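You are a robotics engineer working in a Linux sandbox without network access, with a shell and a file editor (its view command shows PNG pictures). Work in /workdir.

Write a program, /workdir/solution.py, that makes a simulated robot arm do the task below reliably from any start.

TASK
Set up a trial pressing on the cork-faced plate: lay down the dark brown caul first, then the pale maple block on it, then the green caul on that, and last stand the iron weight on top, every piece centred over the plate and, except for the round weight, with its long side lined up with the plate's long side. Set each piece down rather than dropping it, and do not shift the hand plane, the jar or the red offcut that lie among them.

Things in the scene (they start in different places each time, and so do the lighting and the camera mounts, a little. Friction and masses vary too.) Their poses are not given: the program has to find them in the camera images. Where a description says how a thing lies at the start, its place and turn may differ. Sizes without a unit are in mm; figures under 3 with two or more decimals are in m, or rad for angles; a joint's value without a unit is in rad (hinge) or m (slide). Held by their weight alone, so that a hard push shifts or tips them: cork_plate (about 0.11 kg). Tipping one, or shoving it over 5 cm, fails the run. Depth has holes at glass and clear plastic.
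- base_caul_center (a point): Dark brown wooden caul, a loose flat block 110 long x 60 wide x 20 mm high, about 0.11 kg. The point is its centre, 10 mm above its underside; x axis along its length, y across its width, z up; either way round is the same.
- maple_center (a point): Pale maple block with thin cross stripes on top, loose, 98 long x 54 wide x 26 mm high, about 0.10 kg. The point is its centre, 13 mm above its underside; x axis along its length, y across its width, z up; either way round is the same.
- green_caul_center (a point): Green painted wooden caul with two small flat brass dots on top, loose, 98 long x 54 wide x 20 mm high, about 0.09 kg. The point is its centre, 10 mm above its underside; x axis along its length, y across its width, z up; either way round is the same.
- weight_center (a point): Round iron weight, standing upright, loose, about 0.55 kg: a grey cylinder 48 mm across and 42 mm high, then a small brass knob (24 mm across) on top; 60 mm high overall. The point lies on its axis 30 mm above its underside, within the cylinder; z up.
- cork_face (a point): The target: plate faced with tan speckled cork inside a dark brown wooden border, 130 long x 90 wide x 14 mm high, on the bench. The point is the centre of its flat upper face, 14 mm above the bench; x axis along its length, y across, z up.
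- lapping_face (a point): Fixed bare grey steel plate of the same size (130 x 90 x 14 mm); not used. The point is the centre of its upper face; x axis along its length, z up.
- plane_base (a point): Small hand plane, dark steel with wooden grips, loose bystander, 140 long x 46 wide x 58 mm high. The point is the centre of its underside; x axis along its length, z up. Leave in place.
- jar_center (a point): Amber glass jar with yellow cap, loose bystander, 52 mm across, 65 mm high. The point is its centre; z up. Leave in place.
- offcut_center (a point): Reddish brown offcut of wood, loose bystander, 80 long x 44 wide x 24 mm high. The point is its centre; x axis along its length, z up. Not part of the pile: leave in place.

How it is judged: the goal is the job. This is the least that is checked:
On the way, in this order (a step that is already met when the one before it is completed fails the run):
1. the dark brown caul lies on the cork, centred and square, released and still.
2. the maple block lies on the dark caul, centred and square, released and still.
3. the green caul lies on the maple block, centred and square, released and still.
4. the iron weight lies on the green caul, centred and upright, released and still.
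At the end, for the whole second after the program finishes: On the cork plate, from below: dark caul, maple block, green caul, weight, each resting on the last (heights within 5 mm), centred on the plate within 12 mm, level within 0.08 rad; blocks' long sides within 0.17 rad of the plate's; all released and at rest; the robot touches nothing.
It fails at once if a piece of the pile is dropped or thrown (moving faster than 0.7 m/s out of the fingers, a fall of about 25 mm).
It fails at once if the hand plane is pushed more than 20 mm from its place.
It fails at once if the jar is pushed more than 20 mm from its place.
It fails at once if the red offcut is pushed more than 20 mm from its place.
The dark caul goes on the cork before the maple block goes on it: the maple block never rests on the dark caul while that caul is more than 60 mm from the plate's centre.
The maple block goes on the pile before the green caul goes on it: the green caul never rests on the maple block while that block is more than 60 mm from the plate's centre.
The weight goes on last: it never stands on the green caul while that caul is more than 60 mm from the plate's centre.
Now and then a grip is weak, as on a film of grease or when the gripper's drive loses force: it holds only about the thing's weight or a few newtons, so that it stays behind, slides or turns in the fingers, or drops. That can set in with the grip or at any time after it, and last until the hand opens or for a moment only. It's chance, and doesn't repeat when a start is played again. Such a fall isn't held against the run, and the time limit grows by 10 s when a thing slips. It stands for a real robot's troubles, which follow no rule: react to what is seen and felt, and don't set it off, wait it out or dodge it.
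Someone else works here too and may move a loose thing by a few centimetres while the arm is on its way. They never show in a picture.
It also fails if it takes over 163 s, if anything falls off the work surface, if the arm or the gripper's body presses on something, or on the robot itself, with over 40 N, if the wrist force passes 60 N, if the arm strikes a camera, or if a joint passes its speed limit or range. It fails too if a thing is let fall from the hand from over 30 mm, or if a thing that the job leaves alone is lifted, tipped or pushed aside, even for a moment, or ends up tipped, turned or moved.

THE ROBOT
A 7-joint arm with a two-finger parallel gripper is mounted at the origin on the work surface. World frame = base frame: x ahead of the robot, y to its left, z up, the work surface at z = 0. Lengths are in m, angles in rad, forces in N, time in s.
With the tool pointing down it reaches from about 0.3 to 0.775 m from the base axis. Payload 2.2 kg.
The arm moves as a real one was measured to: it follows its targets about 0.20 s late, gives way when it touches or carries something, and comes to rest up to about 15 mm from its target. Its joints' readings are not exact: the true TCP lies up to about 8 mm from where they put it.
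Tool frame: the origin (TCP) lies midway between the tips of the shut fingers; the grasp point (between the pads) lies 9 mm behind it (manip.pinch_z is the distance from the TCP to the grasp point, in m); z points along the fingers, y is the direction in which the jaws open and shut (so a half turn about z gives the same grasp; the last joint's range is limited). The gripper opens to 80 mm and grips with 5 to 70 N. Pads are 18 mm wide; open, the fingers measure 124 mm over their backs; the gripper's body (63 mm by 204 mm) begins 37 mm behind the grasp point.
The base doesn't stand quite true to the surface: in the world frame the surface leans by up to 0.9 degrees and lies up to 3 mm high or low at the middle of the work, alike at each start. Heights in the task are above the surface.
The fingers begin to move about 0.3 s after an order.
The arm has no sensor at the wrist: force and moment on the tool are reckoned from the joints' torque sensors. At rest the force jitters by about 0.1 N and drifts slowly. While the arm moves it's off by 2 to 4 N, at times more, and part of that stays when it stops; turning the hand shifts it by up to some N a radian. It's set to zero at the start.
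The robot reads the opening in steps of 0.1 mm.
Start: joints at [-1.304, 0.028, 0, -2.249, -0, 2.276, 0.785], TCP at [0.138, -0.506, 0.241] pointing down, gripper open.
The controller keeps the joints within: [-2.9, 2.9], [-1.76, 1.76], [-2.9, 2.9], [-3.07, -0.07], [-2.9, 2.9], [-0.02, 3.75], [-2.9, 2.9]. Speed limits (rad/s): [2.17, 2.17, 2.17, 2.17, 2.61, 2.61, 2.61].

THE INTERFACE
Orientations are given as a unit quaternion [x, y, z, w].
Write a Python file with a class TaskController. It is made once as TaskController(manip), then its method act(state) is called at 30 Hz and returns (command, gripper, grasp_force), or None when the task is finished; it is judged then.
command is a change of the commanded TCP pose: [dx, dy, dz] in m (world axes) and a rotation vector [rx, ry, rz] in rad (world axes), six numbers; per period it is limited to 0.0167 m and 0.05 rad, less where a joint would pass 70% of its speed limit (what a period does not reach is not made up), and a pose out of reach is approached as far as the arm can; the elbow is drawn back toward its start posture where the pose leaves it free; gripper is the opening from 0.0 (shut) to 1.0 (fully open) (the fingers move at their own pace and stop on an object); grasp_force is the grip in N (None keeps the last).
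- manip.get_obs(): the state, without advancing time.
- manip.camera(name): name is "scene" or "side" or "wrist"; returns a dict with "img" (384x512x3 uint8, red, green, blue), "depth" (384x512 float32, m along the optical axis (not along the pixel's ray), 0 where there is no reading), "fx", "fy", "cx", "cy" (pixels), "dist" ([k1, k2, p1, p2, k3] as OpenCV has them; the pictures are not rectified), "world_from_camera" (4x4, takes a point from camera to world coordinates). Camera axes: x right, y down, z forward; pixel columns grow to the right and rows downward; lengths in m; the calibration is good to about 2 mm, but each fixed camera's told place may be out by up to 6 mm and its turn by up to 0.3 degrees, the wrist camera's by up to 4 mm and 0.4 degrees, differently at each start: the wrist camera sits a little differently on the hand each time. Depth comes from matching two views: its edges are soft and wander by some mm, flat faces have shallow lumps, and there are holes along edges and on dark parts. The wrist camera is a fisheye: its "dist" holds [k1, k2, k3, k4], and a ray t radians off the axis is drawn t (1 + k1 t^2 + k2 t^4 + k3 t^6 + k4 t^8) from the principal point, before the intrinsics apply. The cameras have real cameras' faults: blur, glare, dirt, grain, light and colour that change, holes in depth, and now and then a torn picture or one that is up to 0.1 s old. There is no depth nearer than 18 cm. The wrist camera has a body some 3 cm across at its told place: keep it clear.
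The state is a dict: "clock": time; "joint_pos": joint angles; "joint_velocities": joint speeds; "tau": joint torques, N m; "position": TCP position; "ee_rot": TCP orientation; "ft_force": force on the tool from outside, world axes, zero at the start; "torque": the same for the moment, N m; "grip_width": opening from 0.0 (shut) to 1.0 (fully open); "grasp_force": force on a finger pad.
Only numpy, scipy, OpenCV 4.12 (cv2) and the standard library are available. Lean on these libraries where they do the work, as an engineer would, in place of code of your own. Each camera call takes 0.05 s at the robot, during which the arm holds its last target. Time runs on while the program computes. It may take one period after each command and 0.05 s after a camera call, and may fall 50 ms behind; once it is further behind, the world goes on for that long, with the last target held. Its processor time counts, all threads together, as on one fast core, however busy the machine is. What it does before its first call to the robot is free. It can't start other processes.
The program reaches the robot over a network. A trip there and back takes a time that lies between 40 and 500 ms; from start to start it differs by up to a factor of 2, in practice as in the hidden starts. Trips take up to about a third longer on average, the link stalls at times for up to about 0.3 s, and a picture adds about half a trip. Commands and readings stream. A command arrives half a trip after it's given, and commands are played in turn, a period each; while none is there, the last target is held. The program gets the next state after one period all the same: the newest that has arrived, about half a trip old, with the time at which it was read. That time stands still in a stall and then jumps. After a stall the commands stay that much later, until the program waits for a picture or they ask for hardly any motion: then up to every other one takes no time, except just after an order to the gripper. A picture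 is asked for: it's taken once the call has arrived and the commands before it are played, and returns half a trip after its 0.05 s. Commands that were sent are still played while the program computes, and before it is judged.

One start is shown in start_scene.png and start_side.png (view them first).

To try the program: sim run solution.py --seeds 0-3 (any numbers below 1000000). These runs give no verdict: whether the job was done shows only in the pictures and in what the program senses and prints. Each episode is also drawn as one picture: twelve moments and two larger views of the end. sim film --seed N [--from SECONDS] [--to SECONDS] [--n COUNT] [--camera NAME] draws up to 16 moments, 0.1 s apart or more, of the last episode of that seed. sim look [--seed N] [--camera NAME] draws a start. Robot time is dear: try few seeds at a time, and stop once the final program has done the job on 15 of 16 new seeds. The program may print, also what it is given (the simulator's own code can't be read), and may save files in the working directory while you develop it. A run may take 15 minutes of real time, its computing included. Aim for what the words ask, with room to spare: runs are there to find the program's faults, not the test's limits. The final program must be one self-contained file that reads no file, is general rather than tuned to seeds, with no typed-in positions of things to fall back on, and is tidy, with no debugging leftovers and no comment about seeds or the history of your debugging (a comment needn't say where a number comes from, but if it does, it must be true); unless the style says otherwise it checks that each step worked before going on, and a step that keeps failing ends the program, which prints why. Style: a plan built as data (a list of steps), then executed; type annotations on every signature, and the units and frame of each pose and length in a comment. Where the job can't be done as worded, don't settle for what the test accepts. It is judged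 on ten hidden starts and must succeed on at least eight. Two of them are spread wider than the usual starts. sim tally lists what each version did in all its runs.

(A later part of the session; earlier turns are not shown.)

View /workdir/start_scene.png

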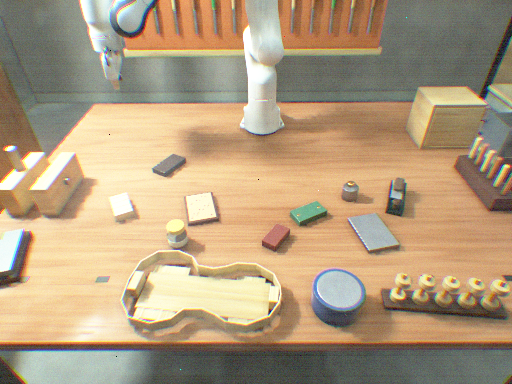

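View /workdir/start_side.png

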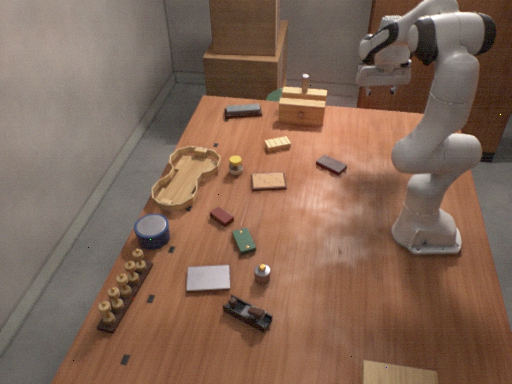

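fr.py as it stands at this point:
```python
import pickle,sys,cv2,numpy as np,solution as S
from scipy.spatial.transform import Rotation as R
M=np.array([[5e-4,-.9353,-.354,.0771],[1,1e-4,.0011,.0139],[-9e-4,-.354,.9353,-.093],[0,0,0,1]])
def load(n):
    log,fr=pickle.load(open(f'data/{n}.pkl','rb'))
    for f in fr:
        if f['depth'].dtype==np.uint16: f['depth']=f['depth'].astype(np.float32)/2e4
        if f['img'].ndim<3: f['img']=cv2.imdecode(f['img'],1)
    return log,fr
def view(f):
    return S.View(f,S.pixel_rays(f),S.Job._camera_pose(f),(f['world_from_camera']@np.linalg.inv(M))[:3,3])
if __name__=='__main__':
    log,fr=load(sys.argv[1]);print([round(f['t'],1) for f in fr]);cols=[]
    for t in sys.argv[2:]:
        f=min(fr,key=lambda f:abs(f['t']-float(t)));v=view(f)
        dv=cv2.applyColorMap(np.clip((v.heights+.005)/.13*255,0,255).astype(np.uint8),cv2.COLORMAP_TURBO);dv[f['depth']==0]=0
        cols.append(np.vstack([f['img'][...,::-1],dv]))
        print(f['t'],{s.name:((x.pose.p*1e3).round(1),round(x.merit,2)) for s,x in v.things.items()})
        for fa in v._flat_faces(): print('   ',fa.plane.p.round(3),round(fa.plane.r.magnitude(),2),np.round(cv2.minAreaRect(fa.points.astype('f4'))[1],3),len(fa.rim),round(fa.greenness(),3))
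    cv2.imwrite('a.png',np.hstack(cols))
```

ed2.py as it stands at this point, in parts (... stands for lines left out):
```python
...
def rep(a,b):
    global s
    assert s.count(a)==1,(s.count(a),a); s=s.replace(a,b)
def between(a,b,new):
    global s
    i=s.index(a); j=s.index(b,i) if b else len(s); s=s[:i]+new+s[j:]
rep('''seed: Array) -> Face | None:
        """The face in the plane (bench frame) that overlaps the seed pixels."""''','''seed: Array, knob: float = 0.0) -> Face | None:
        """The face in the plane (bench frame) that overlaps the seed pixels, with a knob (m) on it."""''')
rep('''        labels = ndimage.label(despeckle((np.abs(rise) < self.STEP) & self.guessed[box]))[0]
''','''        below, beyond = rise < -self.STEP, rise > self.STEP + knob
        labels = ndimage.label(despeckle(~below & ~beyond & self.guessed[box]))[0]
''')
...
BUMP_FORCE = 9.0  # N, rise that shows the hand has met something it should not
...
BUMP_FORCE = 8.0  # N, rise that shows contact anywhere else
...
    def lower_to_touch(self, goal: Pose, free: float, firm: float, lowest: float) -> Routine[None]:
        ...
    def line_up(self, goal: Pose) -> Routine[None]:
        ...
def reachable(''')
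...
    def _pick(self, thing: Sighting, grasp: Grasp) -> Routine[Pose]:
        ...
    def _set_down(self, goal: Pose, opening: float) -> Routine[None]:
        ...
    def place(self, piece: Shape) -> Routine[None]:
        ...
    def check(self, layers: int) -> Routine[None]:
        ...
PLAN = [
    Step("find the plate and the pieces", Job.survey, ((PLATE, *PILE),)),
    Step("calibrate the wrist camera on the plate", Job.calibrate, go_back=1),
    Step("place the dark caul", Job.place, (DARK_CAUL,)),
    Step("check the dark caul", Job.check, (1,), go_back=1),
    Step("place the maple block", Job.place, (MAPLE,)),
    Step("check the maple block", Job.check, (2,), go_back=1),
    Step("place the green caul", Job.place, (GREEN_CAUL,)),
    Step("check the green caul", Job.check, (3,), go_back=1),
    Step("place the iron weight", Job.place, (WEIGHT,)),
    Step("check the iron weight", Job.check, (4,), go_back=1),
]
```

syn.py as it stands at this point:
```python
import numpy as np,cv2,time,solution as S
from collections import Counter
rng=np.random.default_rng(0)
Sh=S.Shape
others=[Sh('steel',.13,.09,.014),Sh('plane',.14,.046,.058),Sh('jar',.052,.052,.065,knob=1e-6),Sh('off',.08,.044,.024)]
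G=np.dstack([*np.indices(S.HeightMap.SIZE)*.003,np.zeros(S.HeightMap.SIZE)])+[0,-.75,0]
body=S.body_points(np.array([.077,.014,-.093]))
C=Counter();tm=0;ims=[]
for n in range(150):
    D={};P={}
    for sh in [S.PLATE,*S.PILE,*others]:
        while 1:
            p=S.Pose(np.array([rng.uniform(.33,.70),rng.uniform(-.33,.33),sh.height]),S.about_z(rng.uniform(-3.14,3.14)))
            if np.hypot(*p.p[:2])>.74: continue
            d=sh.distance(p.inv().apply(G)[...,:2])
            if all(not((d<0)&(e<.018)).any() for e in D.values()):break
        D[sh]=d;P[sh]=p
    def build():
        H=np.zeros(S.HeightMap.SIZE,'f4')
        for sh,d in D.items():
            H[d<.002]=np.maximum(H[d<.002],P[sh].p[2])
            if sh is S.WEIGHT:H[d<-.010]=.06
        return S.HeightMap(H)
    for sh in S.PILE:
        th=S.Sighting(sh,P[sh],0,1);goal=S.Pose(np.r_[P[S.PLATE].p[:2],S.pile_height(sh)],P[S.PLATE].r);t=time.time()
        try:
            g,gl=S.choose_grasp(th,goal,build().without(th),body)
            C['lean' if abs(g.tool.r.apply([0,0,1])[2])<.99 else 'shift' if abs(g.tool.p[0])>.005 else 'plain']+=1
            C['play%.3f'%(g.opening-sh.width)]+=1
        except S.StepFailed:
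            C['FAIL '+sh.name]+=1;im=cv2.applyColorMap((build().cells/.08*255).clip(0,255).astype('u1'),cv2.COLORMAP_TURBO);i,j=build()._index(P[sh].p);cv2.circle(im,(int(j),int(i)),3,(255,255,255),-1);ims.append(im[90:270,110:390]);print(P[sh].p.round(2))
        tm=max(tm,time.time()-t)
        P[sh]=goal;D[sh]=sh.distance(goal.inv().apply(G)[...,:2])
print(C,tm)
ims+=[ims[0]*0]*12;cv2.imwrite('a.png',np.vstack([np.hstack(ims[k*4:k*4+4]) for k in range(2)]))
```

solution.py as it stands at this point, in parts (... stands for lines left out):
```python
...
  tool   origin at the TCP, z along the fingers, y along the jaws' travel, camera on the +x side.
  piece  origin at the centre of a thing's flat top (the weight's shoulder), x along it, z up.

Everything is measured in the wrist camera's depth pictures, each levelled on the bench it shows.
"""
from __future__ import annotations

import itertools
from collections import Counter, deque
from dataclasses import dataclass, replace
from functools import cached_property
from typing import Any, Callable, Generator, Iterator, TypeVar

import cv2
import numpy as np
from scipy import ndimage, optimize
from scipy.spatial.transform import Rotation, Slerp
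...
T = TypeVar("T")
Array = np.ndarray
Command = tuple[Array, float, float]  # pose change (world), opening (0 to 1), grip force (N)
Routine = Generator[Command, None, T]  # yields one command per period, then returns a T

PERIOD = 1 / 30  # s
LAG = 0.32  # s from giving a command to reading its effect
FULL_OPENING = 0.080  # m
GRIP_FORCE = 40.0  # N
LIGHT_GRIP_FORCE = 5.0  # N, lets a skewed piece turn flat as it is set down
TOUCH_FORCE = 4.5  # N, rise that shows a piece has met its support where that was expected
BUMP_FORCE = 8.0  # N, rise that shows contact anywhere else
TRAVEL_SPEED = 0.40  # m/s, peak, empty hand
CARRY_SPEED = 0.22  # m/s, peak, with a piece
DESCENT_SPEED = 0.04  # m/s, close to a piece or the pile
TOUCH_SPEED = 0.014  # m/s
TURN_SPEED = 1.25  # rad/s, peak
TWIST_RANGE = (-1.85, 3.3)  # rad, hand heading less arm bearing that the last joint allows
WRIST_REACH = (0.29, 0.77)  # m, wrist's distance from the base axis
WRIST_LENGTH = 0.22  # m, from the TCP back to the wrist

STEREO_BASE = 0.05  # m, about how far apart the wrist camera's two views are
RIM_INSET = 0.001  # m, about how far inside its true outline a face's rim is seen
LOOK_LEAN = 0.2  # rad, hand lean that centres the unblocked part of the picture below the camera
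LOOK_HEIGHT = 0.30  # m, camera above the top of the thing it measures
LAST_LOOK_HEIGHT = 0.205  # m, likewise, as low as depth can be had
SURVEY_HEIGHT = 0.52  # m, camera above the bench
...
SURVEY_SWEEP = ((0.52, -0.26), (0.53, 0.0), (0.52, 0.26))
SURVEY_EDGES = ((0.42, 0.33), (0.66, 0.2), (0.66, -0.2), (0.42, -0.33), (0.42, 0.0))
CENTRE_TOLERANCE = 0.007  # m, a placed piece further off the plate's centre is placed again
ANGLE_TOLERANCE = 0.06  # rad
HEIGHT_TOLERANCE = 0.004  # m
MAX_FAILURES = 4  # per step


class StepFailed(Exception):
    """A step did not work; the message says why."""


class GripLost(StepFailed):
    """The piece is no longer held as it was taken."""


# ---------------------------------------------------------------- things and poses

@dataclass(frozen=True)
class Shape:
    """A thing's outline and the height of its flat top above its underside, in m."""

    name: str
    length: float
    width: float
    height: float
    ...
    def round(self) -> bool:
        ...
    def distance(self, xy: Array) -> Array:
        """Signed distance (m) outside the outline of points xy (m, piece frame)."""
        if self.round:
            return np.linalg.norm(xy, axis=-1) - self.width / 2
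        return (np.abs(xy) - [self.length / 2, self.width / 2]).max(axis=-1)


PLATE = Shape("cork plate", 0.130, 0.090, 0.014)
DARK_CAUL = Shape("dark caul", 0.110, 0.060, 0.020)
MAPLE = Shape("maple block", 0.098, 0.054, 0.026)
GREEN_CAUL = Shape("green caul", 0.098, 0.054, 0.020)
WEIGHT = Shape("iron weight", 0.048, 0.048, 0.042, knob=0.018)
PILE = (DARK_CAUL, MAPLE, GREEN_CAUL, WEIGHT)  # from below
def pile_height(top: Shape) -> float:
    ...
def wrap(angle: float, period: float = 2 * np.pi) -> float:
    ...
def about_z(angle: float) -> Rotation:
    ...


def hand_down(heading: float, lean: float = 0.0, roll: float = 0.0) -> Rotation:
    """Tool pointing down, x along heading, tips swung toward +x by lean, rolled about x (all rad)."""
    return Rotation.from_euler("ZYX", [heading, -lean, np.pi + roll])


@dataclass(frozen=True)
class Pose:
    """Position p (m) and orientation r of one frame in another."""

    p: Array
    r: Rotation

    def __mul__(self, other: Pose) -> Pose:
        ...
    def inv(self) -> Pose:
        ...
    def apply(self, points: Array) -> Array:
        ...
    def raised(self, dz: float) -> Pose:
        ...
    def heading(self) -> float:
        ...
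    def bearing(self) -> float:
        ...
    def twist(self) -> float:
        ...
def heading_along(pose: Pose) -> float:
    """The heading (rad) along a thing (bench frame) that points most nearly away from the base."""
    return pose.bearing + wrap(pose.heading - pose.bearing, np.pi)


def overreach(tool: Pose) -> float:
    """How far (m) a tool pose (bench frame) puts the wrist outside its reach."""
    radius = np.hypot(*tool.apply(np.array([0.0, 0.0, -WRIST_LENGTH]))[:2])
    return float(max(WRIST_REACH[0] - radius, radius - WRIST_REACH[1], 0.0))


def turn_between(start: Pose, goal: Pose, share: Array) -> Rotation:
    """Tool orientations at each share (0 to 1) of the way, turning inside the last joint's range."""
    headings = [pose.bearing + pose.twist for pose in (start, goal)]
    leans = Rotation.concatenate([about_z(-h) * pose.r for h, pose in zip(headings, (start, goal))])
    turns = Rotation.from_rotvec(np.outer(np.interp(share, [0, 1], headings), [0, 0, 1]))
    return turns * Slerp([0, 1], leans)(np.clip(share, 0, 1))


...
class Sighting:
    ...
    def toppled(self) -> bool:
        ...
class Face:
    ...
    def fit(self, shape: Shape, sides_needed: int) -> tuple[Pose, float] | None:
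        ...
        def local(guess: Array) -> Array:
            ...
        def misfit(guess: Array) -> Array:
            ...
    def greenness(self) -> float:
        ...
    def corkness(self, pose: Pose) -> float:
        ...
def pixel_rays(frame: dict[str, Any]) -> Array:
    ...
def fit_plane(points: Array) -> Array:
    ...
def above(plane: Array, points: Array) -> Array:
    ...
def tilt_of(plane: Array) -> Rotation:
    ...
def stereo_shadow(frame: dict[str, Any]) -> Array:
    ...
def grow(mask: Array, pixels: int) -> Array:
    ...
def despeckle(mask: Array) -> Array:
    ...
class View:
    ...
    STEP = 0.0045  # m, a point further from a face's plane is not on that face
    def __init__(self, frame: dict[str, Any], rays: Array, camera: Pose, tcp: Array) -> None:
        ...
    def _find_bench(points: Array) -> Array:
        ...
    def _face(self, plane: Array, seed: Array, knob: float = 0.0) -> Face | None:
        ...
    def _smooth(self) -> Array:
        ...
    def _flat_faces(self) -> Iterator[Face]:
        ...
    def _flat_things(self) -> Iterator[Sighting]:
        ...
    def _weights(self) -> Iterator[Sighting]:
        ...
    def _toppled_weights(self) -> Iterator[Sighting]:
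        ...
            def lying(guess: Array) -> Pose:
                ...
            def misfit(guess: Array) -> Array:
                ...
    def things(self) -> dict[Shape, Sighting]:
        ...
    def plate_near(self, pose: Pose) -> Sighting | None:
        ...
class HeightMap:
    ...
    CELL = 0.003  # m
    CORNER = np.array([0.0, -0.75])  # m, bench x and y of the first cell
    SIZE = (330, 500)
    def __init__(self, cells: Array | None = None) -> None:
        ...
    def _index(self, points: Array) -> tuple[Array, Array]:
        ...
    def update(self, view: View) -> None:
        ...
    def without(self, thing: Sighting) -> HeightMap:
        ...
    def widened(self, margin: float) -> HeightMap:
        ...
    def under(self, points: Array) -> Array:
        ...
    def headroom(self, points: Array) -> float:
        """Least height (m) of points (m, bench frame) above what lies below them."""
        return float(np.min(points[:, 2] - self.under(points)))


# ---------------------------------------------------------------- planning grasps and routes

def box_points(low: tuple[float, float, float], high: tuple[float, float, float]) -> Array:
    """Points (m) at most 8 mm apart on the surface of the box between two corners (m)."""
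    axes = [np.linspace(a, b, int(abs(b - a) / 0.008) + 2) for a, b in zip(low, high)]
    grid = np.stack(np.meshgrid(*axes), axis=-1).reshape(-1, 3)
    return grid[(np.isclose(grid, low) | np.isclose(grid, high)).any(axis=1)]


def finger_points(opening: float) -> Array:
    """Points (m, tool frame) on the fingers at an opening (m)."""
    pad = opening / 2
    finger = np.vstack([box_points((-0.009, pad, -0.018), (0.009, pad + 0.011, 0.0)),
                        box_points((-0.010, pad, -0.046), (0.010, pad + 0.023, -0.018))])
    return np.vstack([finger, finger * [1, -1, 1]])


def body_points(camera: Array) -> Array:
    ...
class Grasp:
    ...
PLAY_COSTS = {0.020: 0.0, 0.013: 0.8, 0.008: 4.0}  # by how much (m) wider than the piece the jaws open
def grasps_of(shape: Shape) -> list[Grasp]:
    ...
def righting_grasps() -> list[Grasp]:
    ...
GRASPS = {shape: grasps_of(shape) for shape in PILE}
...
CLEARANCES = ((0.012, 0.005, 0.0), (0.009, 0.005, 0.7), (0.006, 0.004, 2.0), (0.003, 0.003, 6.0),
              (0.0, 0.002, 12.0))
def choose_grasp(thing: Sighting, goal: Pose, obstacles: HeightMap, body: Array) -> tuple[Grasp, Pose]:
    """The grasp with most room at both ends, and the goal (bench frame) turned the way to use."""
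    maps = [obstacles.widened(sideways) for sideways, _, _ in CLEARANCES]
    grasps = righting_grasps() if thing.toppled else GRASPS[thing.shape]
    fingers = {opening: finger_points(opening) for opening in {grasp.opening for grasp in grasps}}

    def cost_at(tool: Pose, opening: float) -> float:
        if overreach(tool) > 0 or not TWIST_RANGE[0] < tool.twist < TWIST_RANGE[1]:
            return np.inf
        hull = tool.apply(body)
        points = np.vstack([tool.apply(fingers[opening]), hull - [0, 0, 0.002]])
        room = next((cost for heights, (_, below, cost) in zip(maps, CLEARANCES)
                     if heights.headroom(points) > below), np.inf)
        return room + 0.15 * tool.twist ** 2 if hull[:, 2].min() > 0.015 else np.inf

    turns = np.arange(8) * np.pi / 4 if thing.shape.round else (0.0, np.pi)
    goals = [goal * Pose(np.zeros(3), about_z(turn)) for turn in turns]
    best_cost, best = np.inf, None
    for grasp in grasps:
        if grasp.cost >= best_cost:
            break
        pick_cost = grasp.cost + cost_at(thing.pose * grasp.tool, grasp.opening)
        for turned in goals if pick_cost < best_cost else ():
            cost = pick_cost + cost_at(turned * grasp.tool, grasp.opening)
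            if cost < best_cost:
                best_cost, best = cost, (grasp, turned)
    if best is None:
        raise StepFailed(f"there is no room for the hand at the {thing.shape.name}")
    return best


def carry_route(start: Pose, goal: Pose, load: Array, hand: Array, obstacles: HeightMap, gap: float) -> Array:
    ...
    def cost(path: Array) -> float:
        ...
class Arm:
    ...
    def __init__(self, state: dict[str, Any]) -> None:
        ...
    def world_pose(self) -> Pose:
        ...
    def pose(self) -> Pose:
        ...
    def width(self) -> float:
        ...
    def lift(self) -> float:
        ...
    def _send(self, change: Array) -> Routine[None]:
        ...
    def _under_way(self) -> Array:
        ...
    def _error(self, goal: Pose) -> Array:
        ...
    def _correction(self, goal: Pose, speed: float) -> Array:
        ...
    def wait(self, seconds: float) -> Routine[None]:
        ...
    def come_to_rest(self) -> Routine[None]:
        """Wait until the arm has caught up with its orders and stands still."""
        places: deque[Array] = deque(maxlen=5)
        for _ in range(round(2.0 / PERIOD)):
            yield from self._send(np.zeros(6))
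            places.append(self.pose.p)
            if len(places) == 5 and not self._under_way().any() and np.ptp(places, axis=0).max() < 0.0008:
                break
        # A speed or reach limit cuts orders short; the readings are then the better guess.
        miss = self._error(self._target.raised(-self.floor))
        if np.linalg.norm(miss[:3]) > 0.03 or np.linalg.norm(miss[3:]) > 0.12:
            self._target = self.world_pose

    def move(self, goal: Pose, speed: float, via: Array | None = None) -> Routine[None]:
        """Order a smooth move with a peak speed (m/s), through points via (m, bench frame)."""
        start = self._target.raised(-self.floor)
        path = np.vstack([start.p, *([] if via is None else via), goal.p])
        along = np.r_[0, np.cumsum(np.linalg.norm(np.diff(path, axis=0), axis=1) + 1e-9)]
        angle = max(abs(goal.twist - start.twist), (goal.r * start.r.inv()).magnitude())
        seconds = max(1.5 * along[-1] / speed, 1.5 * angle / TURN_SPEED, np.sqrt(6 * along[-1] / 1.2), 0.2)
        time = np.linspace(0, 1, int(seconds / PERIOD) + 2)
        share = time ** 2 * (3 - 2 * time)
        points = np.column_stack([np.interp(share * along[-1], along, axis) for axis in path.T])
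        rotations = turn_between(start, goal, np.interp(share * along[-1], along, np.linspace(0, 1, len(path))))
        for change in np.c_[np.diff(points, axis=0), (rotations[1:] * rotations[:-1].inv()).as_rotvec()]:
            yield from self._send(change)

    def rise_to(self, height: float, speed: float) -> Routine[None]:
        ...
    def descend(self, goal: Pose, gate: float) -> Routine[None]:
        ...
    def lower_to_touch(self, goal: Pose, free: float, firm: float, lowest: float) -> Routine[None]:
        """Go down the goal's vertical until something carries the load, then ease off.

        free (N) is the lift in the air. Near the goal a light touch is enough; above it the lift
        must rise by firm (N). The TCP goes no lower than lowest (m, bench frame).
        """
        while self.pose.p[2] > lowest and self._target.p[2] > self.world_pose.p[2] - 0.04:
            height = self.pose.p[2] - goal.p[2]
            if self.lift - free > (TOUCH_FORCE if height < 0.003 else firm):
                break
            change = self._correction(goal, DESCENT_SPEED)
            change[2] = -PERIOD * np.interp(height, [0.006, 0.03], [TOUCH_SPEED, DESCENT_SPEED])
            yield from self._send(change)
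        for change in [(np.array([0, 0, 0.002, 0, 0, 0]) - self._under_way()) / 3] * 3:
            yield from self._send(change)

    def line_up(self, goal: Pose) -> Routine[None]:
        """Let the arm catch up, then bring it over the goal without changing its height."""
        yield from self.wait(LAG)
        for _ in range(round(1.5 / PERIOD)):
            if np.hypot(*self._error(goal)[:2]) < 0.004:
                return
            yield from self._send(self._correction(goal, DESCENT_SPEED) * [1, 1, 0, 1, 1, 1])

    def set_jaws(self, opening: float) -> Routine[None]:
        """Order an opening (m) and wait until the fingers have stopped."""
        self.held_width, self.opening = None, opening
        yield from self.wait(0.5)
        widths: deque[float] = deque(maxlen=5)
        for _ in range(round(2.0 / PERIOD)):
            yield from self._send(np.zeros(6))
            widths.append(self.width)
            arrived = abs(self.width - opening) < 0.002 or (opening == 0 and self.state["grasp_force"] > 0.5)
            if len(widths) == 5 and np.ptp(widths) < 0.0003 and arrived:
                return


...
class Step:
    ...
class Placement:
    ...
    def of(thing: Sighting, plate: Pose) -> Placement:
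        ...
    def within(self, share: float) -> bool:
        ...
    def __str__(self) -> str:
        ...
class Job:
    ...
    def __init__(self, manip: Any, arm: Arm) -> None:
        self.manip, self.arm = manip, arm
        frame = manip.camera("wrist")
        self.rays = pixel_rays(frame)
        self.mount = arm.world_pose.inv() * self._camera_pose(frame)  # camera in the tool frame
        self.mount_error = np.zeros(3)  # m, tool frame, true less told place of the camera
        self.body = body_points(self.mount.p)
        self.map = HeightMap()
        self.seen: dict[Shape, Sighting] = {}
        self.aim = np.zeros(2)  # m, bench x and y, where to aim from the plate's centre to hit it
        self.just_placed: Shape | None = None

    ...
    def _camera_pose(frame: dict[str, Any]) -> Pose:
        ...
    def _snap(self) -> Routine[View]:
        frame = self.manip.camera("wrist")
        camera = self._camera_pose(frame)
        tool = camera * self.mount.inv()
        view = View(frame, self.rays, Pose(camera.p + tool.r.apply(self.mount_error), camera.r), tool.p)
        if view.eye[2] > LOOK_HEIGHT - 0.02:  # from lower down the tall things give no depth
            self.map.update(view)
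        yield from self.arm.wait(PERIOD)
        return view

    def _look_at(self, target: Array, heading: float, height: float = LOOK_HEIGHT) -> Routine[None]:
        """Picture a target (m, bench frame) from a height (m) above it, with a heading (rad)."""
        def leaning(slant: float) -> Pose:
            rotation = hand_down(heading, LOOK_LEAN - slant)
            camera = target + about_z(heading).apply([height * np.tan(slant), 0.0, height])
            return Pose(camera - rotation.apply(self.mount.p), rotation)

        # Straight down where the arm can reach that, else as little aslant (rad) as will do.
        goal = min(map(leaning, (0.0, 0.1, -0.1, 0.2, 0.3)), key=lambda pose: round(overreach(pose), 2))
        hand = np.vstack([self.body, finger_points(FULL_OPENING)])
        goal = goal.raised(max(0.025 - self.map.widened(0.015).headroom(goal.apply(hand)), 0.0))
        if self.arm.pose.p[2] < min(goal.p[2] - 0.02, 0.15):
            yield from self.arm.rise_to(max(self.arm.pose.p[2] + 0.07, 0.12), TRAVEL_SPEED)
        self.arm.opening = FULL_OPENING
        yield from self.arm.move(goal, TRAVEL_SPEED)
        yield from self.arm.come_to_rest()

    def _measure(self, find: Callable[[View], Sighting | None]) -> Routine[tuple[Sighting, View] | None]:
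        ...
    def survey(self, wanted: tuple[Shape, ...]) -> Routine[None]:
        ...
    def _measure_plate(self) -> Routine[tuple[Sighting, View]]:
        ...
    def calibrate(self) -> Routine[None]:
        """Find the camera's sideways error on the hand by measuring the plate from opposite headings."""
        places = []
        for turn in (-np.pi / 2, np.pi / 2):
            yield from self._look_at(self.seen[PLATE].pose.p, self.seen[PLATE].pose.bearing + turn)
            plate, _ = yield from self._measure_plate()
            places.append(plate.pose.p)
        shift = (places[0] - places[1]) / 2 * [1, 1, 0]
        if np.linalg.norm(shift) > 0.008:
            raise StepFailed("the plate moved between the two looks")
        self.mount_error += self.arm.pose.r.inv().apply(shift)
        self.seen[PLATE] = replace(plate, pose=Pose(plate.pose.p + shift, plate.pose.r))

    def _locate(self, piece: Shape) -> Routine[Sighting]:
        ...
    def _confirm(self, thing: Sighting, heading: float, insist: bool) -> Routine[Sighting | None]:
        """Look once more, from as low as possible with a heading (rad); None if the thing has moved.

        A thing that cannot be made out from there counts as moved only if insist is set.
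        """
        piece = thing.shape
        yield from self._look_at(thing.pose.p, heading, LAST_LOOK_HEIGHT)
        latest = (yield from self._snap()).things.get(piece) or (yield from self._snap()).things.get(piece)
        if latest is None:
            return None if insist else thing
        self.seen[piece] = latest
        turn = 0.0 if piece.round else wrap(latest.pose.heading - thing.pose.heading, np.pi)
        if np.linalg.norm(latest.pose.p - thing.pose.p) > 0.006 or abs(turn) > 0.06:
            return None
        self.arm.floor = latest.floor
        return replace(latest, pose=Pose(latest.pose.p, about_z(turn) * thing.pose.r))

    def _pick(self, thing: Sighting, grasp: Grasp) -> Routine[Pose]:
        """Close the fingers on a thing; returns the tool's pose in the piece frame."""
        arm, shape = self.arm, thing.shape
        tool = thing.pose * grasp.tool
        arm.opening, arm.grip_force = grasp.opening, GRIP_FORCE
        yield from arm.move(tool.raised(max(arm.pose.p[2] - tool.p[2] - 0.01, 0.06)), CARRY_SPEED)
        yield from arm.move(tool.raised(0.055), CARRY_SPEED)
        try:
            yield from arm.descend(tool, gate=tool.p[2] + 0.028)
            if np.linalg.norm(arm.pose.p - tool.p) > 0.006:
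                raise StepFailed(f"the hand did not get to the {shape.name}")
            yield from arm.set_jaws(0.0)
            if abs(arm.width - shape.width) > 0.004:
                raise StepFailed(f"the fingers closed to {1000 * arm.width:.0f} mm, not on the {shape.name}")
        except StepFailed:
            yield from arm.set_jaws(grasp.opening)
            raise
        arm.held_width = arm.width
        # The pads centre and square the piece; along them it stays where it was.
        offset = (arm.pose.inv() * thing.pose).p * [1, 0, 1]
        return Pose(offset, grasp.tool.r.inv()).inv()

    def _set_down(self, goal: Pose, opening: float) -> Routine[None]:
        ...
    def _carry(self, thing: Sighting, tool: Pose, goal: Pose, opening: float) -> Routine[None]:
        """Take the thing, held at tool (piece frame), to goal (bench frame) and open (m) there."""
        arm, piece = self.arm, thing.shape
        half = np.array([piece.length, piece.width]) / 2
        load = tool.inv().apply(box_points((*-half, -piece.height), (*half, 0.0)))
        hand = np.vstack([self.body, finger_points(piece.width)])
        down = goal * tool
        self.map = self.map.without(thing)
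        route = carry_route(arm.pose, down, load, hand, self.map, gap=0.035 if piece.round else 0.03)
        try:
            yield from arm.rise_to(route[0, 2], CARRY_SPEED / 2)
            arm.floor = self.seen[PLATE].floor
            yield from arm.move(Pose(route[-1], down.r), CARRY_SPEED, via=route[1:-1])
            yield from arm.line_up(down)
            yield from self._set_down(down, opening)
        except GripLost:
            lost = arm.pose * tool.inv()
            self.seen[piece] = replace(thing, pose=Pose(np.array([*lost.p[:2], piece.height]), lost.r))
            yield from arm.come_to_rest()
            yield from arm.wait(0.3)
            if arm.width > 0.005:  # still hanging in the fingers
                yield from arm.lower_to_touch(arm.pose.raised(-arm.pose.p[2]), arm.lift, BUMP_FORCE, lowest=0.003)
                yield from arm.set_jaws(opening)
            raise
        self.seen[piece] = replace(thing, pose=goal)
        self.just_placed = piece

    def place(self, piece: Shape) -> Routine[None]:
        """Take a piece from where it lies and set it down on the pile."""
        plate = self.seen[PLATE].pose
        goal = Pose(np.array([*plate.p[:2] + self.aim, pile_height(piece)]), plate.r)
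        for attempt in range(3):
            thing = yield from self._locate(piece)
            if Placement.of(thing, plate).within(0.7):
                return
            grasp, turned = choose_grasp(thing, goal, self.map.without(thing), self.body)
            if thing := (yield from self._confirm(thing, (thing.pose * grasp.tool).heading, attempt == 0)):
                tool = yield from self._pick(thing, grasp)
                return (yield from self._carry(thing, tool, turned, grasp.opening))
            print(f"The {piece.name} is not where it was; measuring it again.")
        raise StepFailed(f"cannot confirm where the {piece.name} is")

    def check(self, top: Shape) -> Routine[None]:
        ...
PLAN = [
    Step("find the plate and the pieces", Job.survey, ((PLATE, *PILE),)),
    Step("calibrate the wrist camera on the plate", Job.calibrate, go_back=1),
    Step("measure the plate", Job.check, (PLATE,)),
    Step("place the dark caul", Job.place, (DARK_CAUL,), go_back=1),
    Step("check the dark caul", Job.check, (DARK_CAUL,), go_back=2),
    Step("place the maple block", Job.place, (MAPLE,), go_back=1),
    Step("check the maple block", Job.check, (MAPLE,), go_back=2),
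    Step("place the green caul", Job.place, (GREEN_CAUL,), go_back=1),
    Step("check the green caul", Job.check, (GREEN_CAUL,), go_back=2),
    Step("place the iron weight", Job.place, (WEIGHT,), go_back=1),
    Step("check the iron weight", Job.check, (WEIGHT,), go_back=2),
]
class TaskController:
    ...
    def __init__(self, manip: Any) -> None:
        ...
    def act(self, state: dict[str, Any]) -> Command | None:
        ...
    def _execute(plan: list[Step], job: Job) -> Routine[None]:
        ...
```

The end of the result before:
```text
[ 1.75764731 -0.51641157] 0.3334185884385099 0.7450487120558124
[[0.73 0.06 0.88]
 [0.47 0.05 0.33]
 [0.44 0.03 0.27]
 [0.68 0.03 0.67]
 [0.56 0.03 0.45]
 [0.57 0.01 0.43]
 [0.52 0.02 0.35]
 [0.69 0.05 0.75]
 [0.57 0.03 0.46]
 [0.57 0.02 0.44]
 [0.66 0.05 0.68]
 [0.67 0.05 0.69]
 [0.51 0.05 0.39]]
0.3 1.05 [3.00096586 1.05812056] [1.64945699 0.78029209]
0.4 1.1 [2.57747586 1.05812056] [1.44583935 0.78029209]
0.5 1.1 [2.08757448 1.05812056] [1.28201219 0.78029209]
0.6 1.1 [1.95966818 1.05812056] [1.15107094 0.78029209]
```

```bash
cd /workdir; python3 - <<'E'
import pickle,glob,numpy as np,solution as S
from scipy.spatial.transform import Rotation as R
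rows=[]
for n in ('r67d5','r8759','r84c8','r5bbb','r7656','rd631'):
    log=pickle.load(open(f'data/{n}.pkl','rb'))[0]
    for st,_,_ in log[::3]:
        t=S.Pose(st['position'],R.from_quat(st['ee_rot']))
        if t.p[2]<.17 and abs(st['joint_velocities']).max()<.1 and t.r.as_matrix()[2,2]>-.985: rows.append((t,st['joint_pos']))
last=None
for t,q in rows:
    w=t.apply(np.array([0,0,-.22]));r=np.hypot(*w[:2]);z=t.r.apply([0,0,1]);side=np.cross([*w[:2]/r,0],z)[2]
    k=(round(r,1),round(side,1),round(t.twist,0))
    if k!=last and abs(side)>.12: print('r %.2f side %.2f out %.2f'%(r,side,z[:2]@w[:2]/r),'q',q.round(2),'err of plain %.2f'%(q[6]-(.785-t.twist)), 'wristbearing %.2f'%(q[6]-(.785-S.wrap(t.heading-np.arctan2(w[1],w[0])))))
    last=k
E
```

```text
r 0.66 side -0.20 out -0.02 q [ 0.44  0.58  0.14 -1.77 -0.38  2.29  2.62] err of plain 0.30 wristbearing 0.23
r 0.61 side -0.12 out 0.12 q [-0.32  0.48  0.   -1.98 -0.23  2.58  1.7 ] err of plain 0.20 wristbearing 0.16
r 0.39 side -0.19 out 0.01 q [-0.94 -0.06  0.71 -2.74 -0.36  2.7   2.58] err of plain 0.36 wristbearing 0.26
r 0.39 side -0.70 out -0.03 q [-2.14 -0.85  2.1  -2.67 -0.3   2.99  2.87] err of plain 0.86 wristbearing 0.48
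r 0.61 side -0.19 out 0.72 q [ 0.49  1.08 -0.41 -1.68  0.02  3.5   1.27] err of plain 0.27 wristbearing 0.22
r 0.66 side -0.21 out -0.03 q [-1.75 -0.93  2.14 -1.73  0.67  2.19  1.99] err of plain -0.33 wristbearing -0.39
r 0.45 side -0.14 out 0.12 q [-2.61 -0.5   2.21 -2.5   0.79  2.82 -0.46] err of plain -0.49 wristbearing -0.55
r 0.45 side -0.14 out 0.12 q [-2.61 -0.51  2.21 -2.49  0.82  2.81 -0.48] err of plain -0.50 wristbearing -0.57
r 0.45 side -0.14 out 0.12 q [-2.61 -0.52  2.21 -2.49  0.83  2.81 -0.5 ] err of plain -0.52 wristbearing -0.58
r 0.54 side -0.18 out 0.02 q [ 0.83  0.3  -0.07 -2.26 -0.31  2.57  2.32] err of plain 0.29 wristbearing 0.22
r 0.50 side -0.60 out 0.07 q [ 1.61  0.73 -0.78 -2.3  -0.61  2.87  2.88] err of plain 0.89 wristbearing 0.64
r 0.40 side 0.50 out 0.34 q [-1.58  0.78  0.68 -2.55 -0.59  3.45  0.07] err of plain 0.03 wristbearing 0.25
r 0.66 side -0.24 out -0.03 q [-1.75 -0.93  2.16 -1.73  0.63  2.21  2.03] err of plain -0.29 wristbearing -0.37
r 0.65 side -0.21 out -0.01 q [ 0.36  0.55  0.23 -1.81 -0.44  2.29  2.67] err of plain 0.34 wristbearing 0.27
r 0.64 side -0.20 out -0.01 q [ 0.46  0.51  0.11 -1.85 -0.35  2.32  2.58] err of plain 0.28 wristbearing 0.21
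r 0.63 side -0.19 out -0.01 q [ 0.45  0.48  0.11 -1.9  -0.35  2.34  2.58] err of plain 0.29 wristbearing 0.22
r 0.62 side -0.19 out -0.02 q [ 0.45  0.46  0.12 -1.94 -0.35  2.35  2.6 ] err of plain 0.29 wristbearing 0.22
r 0.50 side -0.15 out 0.13 q [ 0.11  0.25 -0.25 -2.39 -0.23  2.76  1.72] err of plain 0.24 wristbearing 0.18
r 0.50 side -0.15 out 0.13 q [ 0.09  0.25 -0.24 -2.39 -0.23  2.77  1.72] err of plain 0.24 wristbearing 0.18
r 0.51 side 0.19 out 0.00 q [ 0.42  0.22 -0.14 -2.36  0.4   2.56 -0.94] err of plain -0.36 wristbearing -0.28
r 0.64 side -0.16 out 0.09 q [-0.16  0.57 -0.25 -1.86 -0.05  2.51  1.8 ] err of plain 0.10 wristbearing 0.04
r 0.46 side 0.19 out -0.00 q [-0.51  0.13  0.   -2.51  0.39  2.62 -0.97] err of plain -0.37 wristbearing -0.28
r 0.39 side 0.13 out 0.13 q [-0.11 -0.01  0.02 -2.73  0.41  2.83 -0.27] err of plain -0.37 wristbearing -0.30
r 0.63 side 0.18 out 0.05 q [-0.31  0.53  0.17 -1.9   0.15  2.47 -0.54] err of plain -0.17 wristbearing -0.10
r 0.46 side -0.17 out 0.09 q [ 0.29  0.07  0.31 -2.53 -0.42  2.67  2.19] err of plain 0.37 wristbearing 0.30
```

```bash
cd /workdir; python3 - <<'E'
import pickle,glob,numpy as np,os
for n in sorted(glob.glob('data/r*.pkl'),key=os.path.getmtime):
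    log=pickle.load(open(n,'rb'))[0];q=np.array([s['joint_pos'] for s,_,_ in log]);t=np.array([s['clock'] for s,_,_ in log]);v=abs(np.array([s['joint_velocities'] for s,_,_ in log]))/np.array([2.17]*4+[2.61]*3)
    print(n,q.min(0).round(1),q.max(0).round(1),'t|q3|>1:',t[abs(q[:,2])>1][[0,-1]].round() if (abs(q[:,2])>1).any() else '', 'fast',v.max(0).argmax(),t[v.max(1).argmax()].round(1))
E
```

```text
data/r2bbc.pkl [-1.7 -0.9 -0.2 -3.  -0.5  2.1 -1.1] [ 0.5  0.6  1.3 -2.   0.9  3.2  2.7] t|q3|>1: [45. 48.] fast 6 12.2
data/rd81a.pkl [-1.3 -0.5 -0.5 -2.8 -0.3  2.  -1.1] [ 0.4  0.8  0.7 -1.7  0.3  3.   2.7] t|q3|>1:  fast 6 23.4
data/r4902.pkl [-1.3 -0.6 -0.5 -2.9 -0.3  2.1 -1.1] [ 0.2  0.8  0.5 -1.6  0.3  3.   2.7] t|q3|>1:  fast 6 33.3
data/rfb9d.pkl [-1.3 -0.4 -0.5 -2.9 -0.3  2.  -1.1] [ 0.6  0.9  0.5 -1.6  0.2  3.   2.7] t|q3|>1:  fast 6 25.0
data/r792f.pkl [-1.3 -0.4 -0.3 -2.8 -0.2  2.1 -1. ] [ 0.5  1.   0.5 -1.4  0.2  2.9  2.6] t|q3|>1:  fast 6 46.2
data/r3c60.pkl [-1.3 -0.4 -0.3 -2.7 -0.3  2.1 -1.1] [ 0.9  0.8  0.5 -1.8  0.4  2.8  2.7] t|q3|>1:  fast 6 11.4
data/rd631.pkl [-1.3 -0.4 -0.2 -2.7 -0.4  2.1 -1. ] [ 0.4  0.9  0.5 -1.6  0.4  2.9  2.6] t|q3|>1:  fast 6 69.7
data/r7338.pkl [-1.3 -0.4 -0.3 -2.8 -0.2  2.1 -1. ] [ 0.5  1.   0.5 -1.4  0.4  2.9  2.6] t|q3|>1:  fast 6 40.2
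data/r7656.pkl [-1.3 -0.4 -0.5 -2.9 -0.3  2.1 -1.1] [ 1.1  0.9  0.5 -1.6  0.4  3.   2.7] t|q3|>1:  fast 6 11.8
data/r5bbb.pkl [-2.7 -1.2 -0.6 -2.7 -0.8  1.8 -1.1] [ 0.5  1.   2.3 -1.5  0.9  3.5  2.7] t|q3|>1: [36. 55.] fast 2 36.7
data/r84c8.pkl [-1.3 -0.4 -0.9 -2.4 -0.9  2.1 -0.9] [ 1.7  0.8  0.5 -1.6  0.2  3.5  2.9] t|q3|>1:  fast 5 35.4
data/r37b7.pkl [-1.3 -0.4 -0.4 -2.7 -0.3  2.1 -1.1] [ 0.1  0.4  0.5 -2.1  0.3  2.9  2.7] t|q3|>1:  fast 6 12.2
data/re64a.pkl [-1.3 -0.4 -0.  -2.3 -0.3  2.1 -0.9] [ 0.5  0.9  0.5 -1.6  0.2  2.5  2.6] t|q3|>1:  fast 6 11.9
data/r3199.pkl [-1.3 -0.4 -0.  -2.5 -0.3  2.1 -1.1] [ 0.9  0.5  0.5 -2.1  0.3  2.8  2.7] t|q3|>1:  fast 6 11.8
data/r1ce0.pkl [-1.3 -0.4 -0.  -2.4 -0.3  2.1 -1.1] [ 0.3  0.6  0.5 -2.1  0.2  2.7  2.7] t|q3|>1:  fast 6 11.4
data/r9e83.pkl [-1.3 -0.4 -0.1 -2.3 -0.3  2.1 -0.9] [ 0.8  0.6  0.5 -1.6  0.2  2.5  2.6] t|q3|>1:  fast 6 18.3
data/r8759.pkl [-2.6 -1.1 -0.4 -2.9 -1.2  2.  -1.8] [ 0.7  1.1  2.3 -1.3  1.1  3.7  2.7] t|q3|>1: [36. 57.] fast 2 36.8
data/r67d5.pkl [-2.2 -0.9 -0.4 -3.  -0.7  1.5 -1.1] [ 0.7  1.   2.1 -1.3  0.4  3.   2.9] t|q3|>1: [104. 112.] fast 2 111.6
data/rcf74.pkl [-1.3 -0.4 -0.3 -2.6 -0.3  2.1 -1.1] [ 0.8  0.8  0.5 -1.8  0.4  2.8  2.7] t|q3|>1:  fast 6 11.4
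```

```bash
cd /workdir; cat > ed10.py <<'E'
exec(open('ed2.py').read().split("rep('''seed")[0])
rep("TWIST_RANGE = (-1.85, 3.3)  # rad, hand heading less arm bearing that the last joint allows\n",
"TWIST_RANGE = (-1.8, 3.3)  # rad, hand heading less arm bearing that the last joint allows\nEASY_TWIST = 0.3  # rad, middle of the half turn that is used where there is a choice\n")
rep('''    """The heading (rad) along a thing (bench frame) that points most nearly away from the base."""
    return pose.bearing + wrap(pose.heading - pose.bearing, np.pi)
''','''    """Of the two headings (rad) along a thing (bench frame), the one that is easier on the wrist."""
    easy = pose.bearing + EASY_TWIST
    return easy + wrap(pose.heading - easy, np.pi)
''')
rep('''def turn_between''','''def awkwardness(tool: Pose) -> float:
    """Cost of a low tool pose (bench frame) to the arm's joints; infinite if they cannot take it."""
    wrist = tool.apply(np.array([0.0, 0.0, -WRIST_LENGTH]))
    outward, sideways, _ = (about_z(-np.arctan2(wrist[1], wrist[0])) * tool.r).apply([0.0, 0.0, 1.0])
    twist = tool.twist + 1.5 * sideways  # a sideways slant uses up some of the last joint's range
    if overreach(tool) > 0 or not TWIST_RANGE[0] < twist < TWIST_RANGE[1]:
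        return np.inf
    # A hand in line with the forearm makes the elbow swing about.
    forearm_slant = 1.75 * np.hypot(*wrist[:2]) - 0.5  # rad from the vertical
    return 0.15 * (twist - EASY_TWIST) ** 2 + 10 * max(outward + 0.7 * abs(sideways) - forearm_slant, 0.0)


def turn_between''')
rep('''        if overreach(tool) > 0 or not TWIST_RANGE[0] < tool.twist < TWIST_RANGE[1]:
            return np.inf
        hull = tool.apply(body)
''','''        hull = tool.apply(body)
        if hull[:, 2].min() < 0.015:
            return np.inf
''')
rep("return room + 0.15 * tool.twist ** 2 if hull[:, 2].min() > 0.015 else np.inf","return room + awkwardness(tool) if room < np.inf else np.inf")
rep('''        raise StepFailed(f"there is no room for the hand at the {thing.shape.name}")
    return best
''','''        raise NoRoom(f"there is no room for the hand at the {thing.shape.name}")
    return best


def choose_push(thing: Sighting, goal: Pose, obstacles: HeightMap, body: Array) -> tuple[Pose, Array]:
    """A lengthwise push that frees a hemmed-in block: the shut hand's start and travel (m, bench frame)."""
    shape, approach = thing.shape, 0.009  # m, gap between the fingers and the block at the start
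    near, wide = obstacles.widened(0.006), obstacles.widened(0.012)
    hand = np.vstack([body, finger_points(0.0)])
    block = thing.pose.apply(shape.box())
    for distance, way, side in itertools.product((0.04, 0.06, 0.085), (1, -1), (1, -1)):
        start = thing.pose * Pose(np.array([-way * (shape.length / 2 + FINGERTIP + approach), 0.0, -0.012]),
                                  hand_down(side * np.pi / 2))
        along = thing.pose.r.apply([way, 0.0, 0.0])
        if awkwardness(start) == np.inf or any(
                near.headroom(start.apply(hand) + along * (step + approach * (step > 0))) < 0.004
                or wide.under(block + along * step).max() > 0 for step in np.linspace(0, distance, 6)):
            continue
        with contextlib.suppress(NoRoom):
            choose_grasp(replace(thing, pose=Pose(thing.pose.p + along * (distance - 0.008), thing.pose.r)),
                         goal, obstacles, body)
            return start, along * (distance + approach)
    raise NoRoom(f"there is no room for the hand at the {shape.name}, nor to push it free")
''')
rep("import itertools\n","import contextlib\nimport itertools\n")
rep('''class GripLost''','''class NoRoom(StepFailed):
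    """The hand cannot get at a piece without touching something else."""


class GripLost''')
rep("pad + 0.011","pad + FINGERTIP")
rep("GRIP_FORCE = 40.0","FINGERTIP = 0.011  # m, a finger's thickness near its tip\nGRIP_FORCE = 40.0")
rep('''        return (np.abs(xy) - [self.length / 2, self.width / 2]).max(axis=-1)
''','''        return (np.abs(xy) - [self.length / 2, self.width / 2]).max(axis=-1)

    def box(self) -> Array:
        """Points (m, piece frame) on the box round it, without the knob."""
        return box_points((-self.length / 2, -self.width / 2, -self.height), (self.length / 2, self.width / 2, 0.0))
''')
i=s.index('def box_points');j=s.index('def finger_points');bp=s[i:j];s=s[:i]+s[j:]
rep('''@dataclass(frozen=True)
class Shape''',bp+'''@dataclass(frozen=True)
class Shape''')
rep('''        half = np.array([piece.length, piece.width]) / 2
        load = tool.inv().apply(box_points((*-half, -piece.height), (*half, 0.0)))
''','''        load = tool.inv().apply(piece.box())
''')
# stale cells
rep('''        if view.eye[2] > LOOK_HEIGHT - 0.02:  # from lower down the tall things give no depth
            self.map.update(view)
''','''        if view.eye[2] > LOOK_HEIGHT - 0.02:  # from lower down the tall things give no depth
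            self._update_map(view)
''')
rep('''    def _look_at(''','''    def _update_map(self, view: View) -> None:
        """Enter a view, first wiping the pieces it shows elsewhere, whose old places it may not show."""
        for piece in (piece for piece in PILE if piece in view.things):
            old, self.mapped[piece] = self.mapped.get(piece), view.things[piece]
            if old and np.linalg.norm(old.pose.p - view.things[piece].pose.p) > 0.004:
                self.map = self.map.without(old)
        self.map.update(view)

    def _look_at(''')
rep('''        self.map = HeightMap()
''','''        self.map = HeightMap()
        self.mapped: dict[Shape, Sighting] = {}  # where the map has each piece
''')
rep('''        self.map = self.map.without(thing)
        route''','''        self.map = self.map.without(thing)
        self.mapped.pop(piece, None)
        route''')
# arm
rep('''        # A speed or reach limit cuts orders short; the readings are then the better guess.
        miss = self._error(self._target.raised(-self.floor))
        if np.linalg.norm(miss[:3]) > 0.03 or''','''        self._trust_readings()

    def _trust_readings(self) -> None:
        """At rest: where a joint's limit has cut orders short, take the pose as read for the target."""
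        miss = self._error(self._target.raised(-self.floor))
        if np.linalg.norm(miss[:3]) > 0.02 or''')
rep('''            if len(widths) == 5 and np.ptp(widths) < 0.0003 and arrived:
                return
''','''            if len(widths) == 5 and np.ptp(widths) < 0.0003 and arrived:
                break
        self._trust_readings()
''')
rep("        angle = max(abs(goal.twist - start.twist), (goal.r * start.r.inv()).magnitude())\n",
'''        slant = np.linalg.norm(goal.r.apply([0.0, 0.0, 1.0]) - start.r.apply([0.0, 0.0, 1.0]))
        angle = max(abs(goal.twist - start.twist), (goal.r * start.r.inv()).magnitude(), 3 * slant)
''')
rep('''        while self.pose.p[2] > lowest and self._target.p[2] > self.world_pose.p[2] - 0.04:
            height = self.pose.p[2] - goal.p[2]
            if self.lift - free > (TOUCH_FORCE if height < 0.003 else firm):
''','''        for _ in range(round(10.0 / PERIOD)):
            height = self.pose.p[2] - goal.p[2]
            if self.lift - free > (TOUCH_FORCE if height < 0.003 else firm) or self.pose.p[2] < lowest:
''')
between('''        """Let the arm catch up, then''','''        for _ in range(round(1.5''','''        """Let the arm catch up with a move to the goal, then bring it onto the goal's vertical."""
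        yield from self.wait(LAG)
        miss = self._error(goal)
        if np.linalg.norm(miss[:3]) > 0.03 or np.linalg.norm(miss[3:]) > 0.15:
            yield from self.come_to_rest()
            yield from self.move(goal, CARRY_SPEED / 2)
            yield from self.wait(LAG)
''')
rep('''            yield from arm.move(Pose(route[-1], down.r), CARRY_SPEED, via=route[1:-1])
            yield from arm.line_up(down)
''','''            over = Pose(route[-1], down.r)
            yield from arm.move(over, CARRY_SPEED, via=route[1:-1])
            yield from arm.line_up(over)
''')
rep("            yield from arm.wait(0.3)\n","            yield from arm.set_jaws(0.0)\n")
rep("for turn in (-np.pi / 2, np.pi / 2):","for turn in (EASY_TWIST - np.pi / 2, EASY_TWIST + np.pi / 2):")
rep("        yield from self._look_at(thing.pose.p, heading, LAST_LOOK_HEIGHT)","        top = thing.pose.raised(piece.width / 2 if thing.toppled else 0.0)\n        yield from self._look_at(top.p, heading, LAST_LOOK_HEIGHT)")
between('    def _pick(','            if np.linalg.norm(arm.pose.p - tool.p)','''    def _approach(self, tool: Pose, opening: float) -> Routine[None]:
        """Come straight down to a tool pose (bench frame) with the jaws at an opening (m)."""
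        arm = self.arm
        arm.opening, arm.grip_force = opening, GRIP_FORCE
        yield from arm.move(tool.raised(max(arm.pose.p[2] - tool.p[2] - 0.01, 0.06)), CARRY_SPEED)
        yield from arm.move(tool.raised(0.055), CARRY_SPEED)
        yield from arm.descend(tool, gate=tool.p[2] + 0.028)
        if np.linalg.norm(arm.pose.p - tool.p) > 0.006:
            raise StepFailed("the hand did not get to its place")

    def _push_free(self, thing: Sighting, goal: Pose) -> Routine[None]:
        """Slide a block along the bench to where it can be gripped and taken to goal (bench frame)."""
        start, travel = choose_push(thing, goal, self.map.without(thing), self.body)
        print(f"The {thing.shape.name} is hemmed in; pushing it free.")
        yield from self._look_at(thing.pose.p, start.heading, LAST_LOOK_HEIGHT)
        yield from self._approach(start, 0.0)
        yield from self.arm.move(Pose(start.p + travel, start.r), DESCENT_SPEED)
        yield from self.arm.move(Pose(start.p + 0.8 * travel, start.r), DESCENT_SPEED)
        self.seen[thing.shape] = replace(thing, pose=Pose(thing.pose.p + travel, thing.pose.r))

    def _pick(self, thing: Sighting, grasp: Grasp) -> Routine[Pose]:
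        """Close the fingers on a thing; returns the tool's pose in the piece frame."""
        arm, shape = self.arm, thing.shape
        yield from self._approach(thing.pose * grasp.tool, grasp.opening)
        yield from arm.set_jaws(0.0)
        if abs(arm.width - shape.width) > 0.004:
            width = arm.width
            yield from arm.set_jaws(grasp.opening)
            raise StepFailed(f"the fingers closed to {1000 * width:.0f} mm, not on the {shape.name}")
@@''')
between('@@','        arm.held_width = arm.width','')
rep('''            grasp, turned = choose_grasp(thing, goal, self.map.without(thing), self.body)
''','''            try:
                grasp, turned = choose_grasp(thing, goal, self.map.without(thing), self.body)
            except NoRoom:
                if piece.round or thing.pose.p[2] > piece.height + HEIGHT_TOLERANCE:
                    raise
                yield from self._push_free(thing, goal)
                continue
''')
# lift before opening wide, and in the map when told
rep('''            yield from self.arm.rise_to(max(self.arm.pose.p[2] + 0.07, 0.12), TRAVEL_SPEED)
''','''            yield from self.arm.rise_to(max(self.arm.pose.p[2] + 0.07, 0.13), TRAVEL_SPEED)
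''')
open('solution.py','w').write(s)
t=open('syn.py').read()
t=t.replace("        except S.StepFailed:\n","""        except S.StepFailed:
          try: S.choose_push(th,goal,build().without(th),body);C['push']+=1
          except S.StepFailed:
""").replace("range(150)","range(300)")
open('syn.py','w').write(t)
E
python3 ed10.py; python3 syn.py; python3 - <<'E'
from fr import *
import time
log,fr=load('rcf74');m=S.HeightMap()
for f in fr[1:-6]:
    v=view(f)
    if v.eye[2]>.28:m.update(v)
th=v.things[S.GREEN_CAUL];mp=v.things[S.MAPLE].pose.raised(.02);t=time.time()
st,tr=S.choose_push(th,mp,m.without(th),S.body_points(M[:3,3]));print(st.p,tr,time.time()-t)
E
```

```text
[0.35 0.04 0.02]
[ 0.39 -0.11  0.02]
Counter({'play0.020': 1176, 'plain': 951, 'shift': 145, 'lean': 97, 'play0.013': 16, 'push': 5, 'FAIL green caul': 1, 'FAIL dark caul': 1, 'play0.008': 1}) 0.48979640007019043
Traceback (most recent call last):
  File "<stdin>", line 8, in <module>
  File "/workdir/solution.py", line 637, in choose_push
    raise NoRoom(f"there is no room for the hand at the {shape.name}, nor to push it free")
solution.NoRoom: there is no room for the hand at the green caul, nor to push it free
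```

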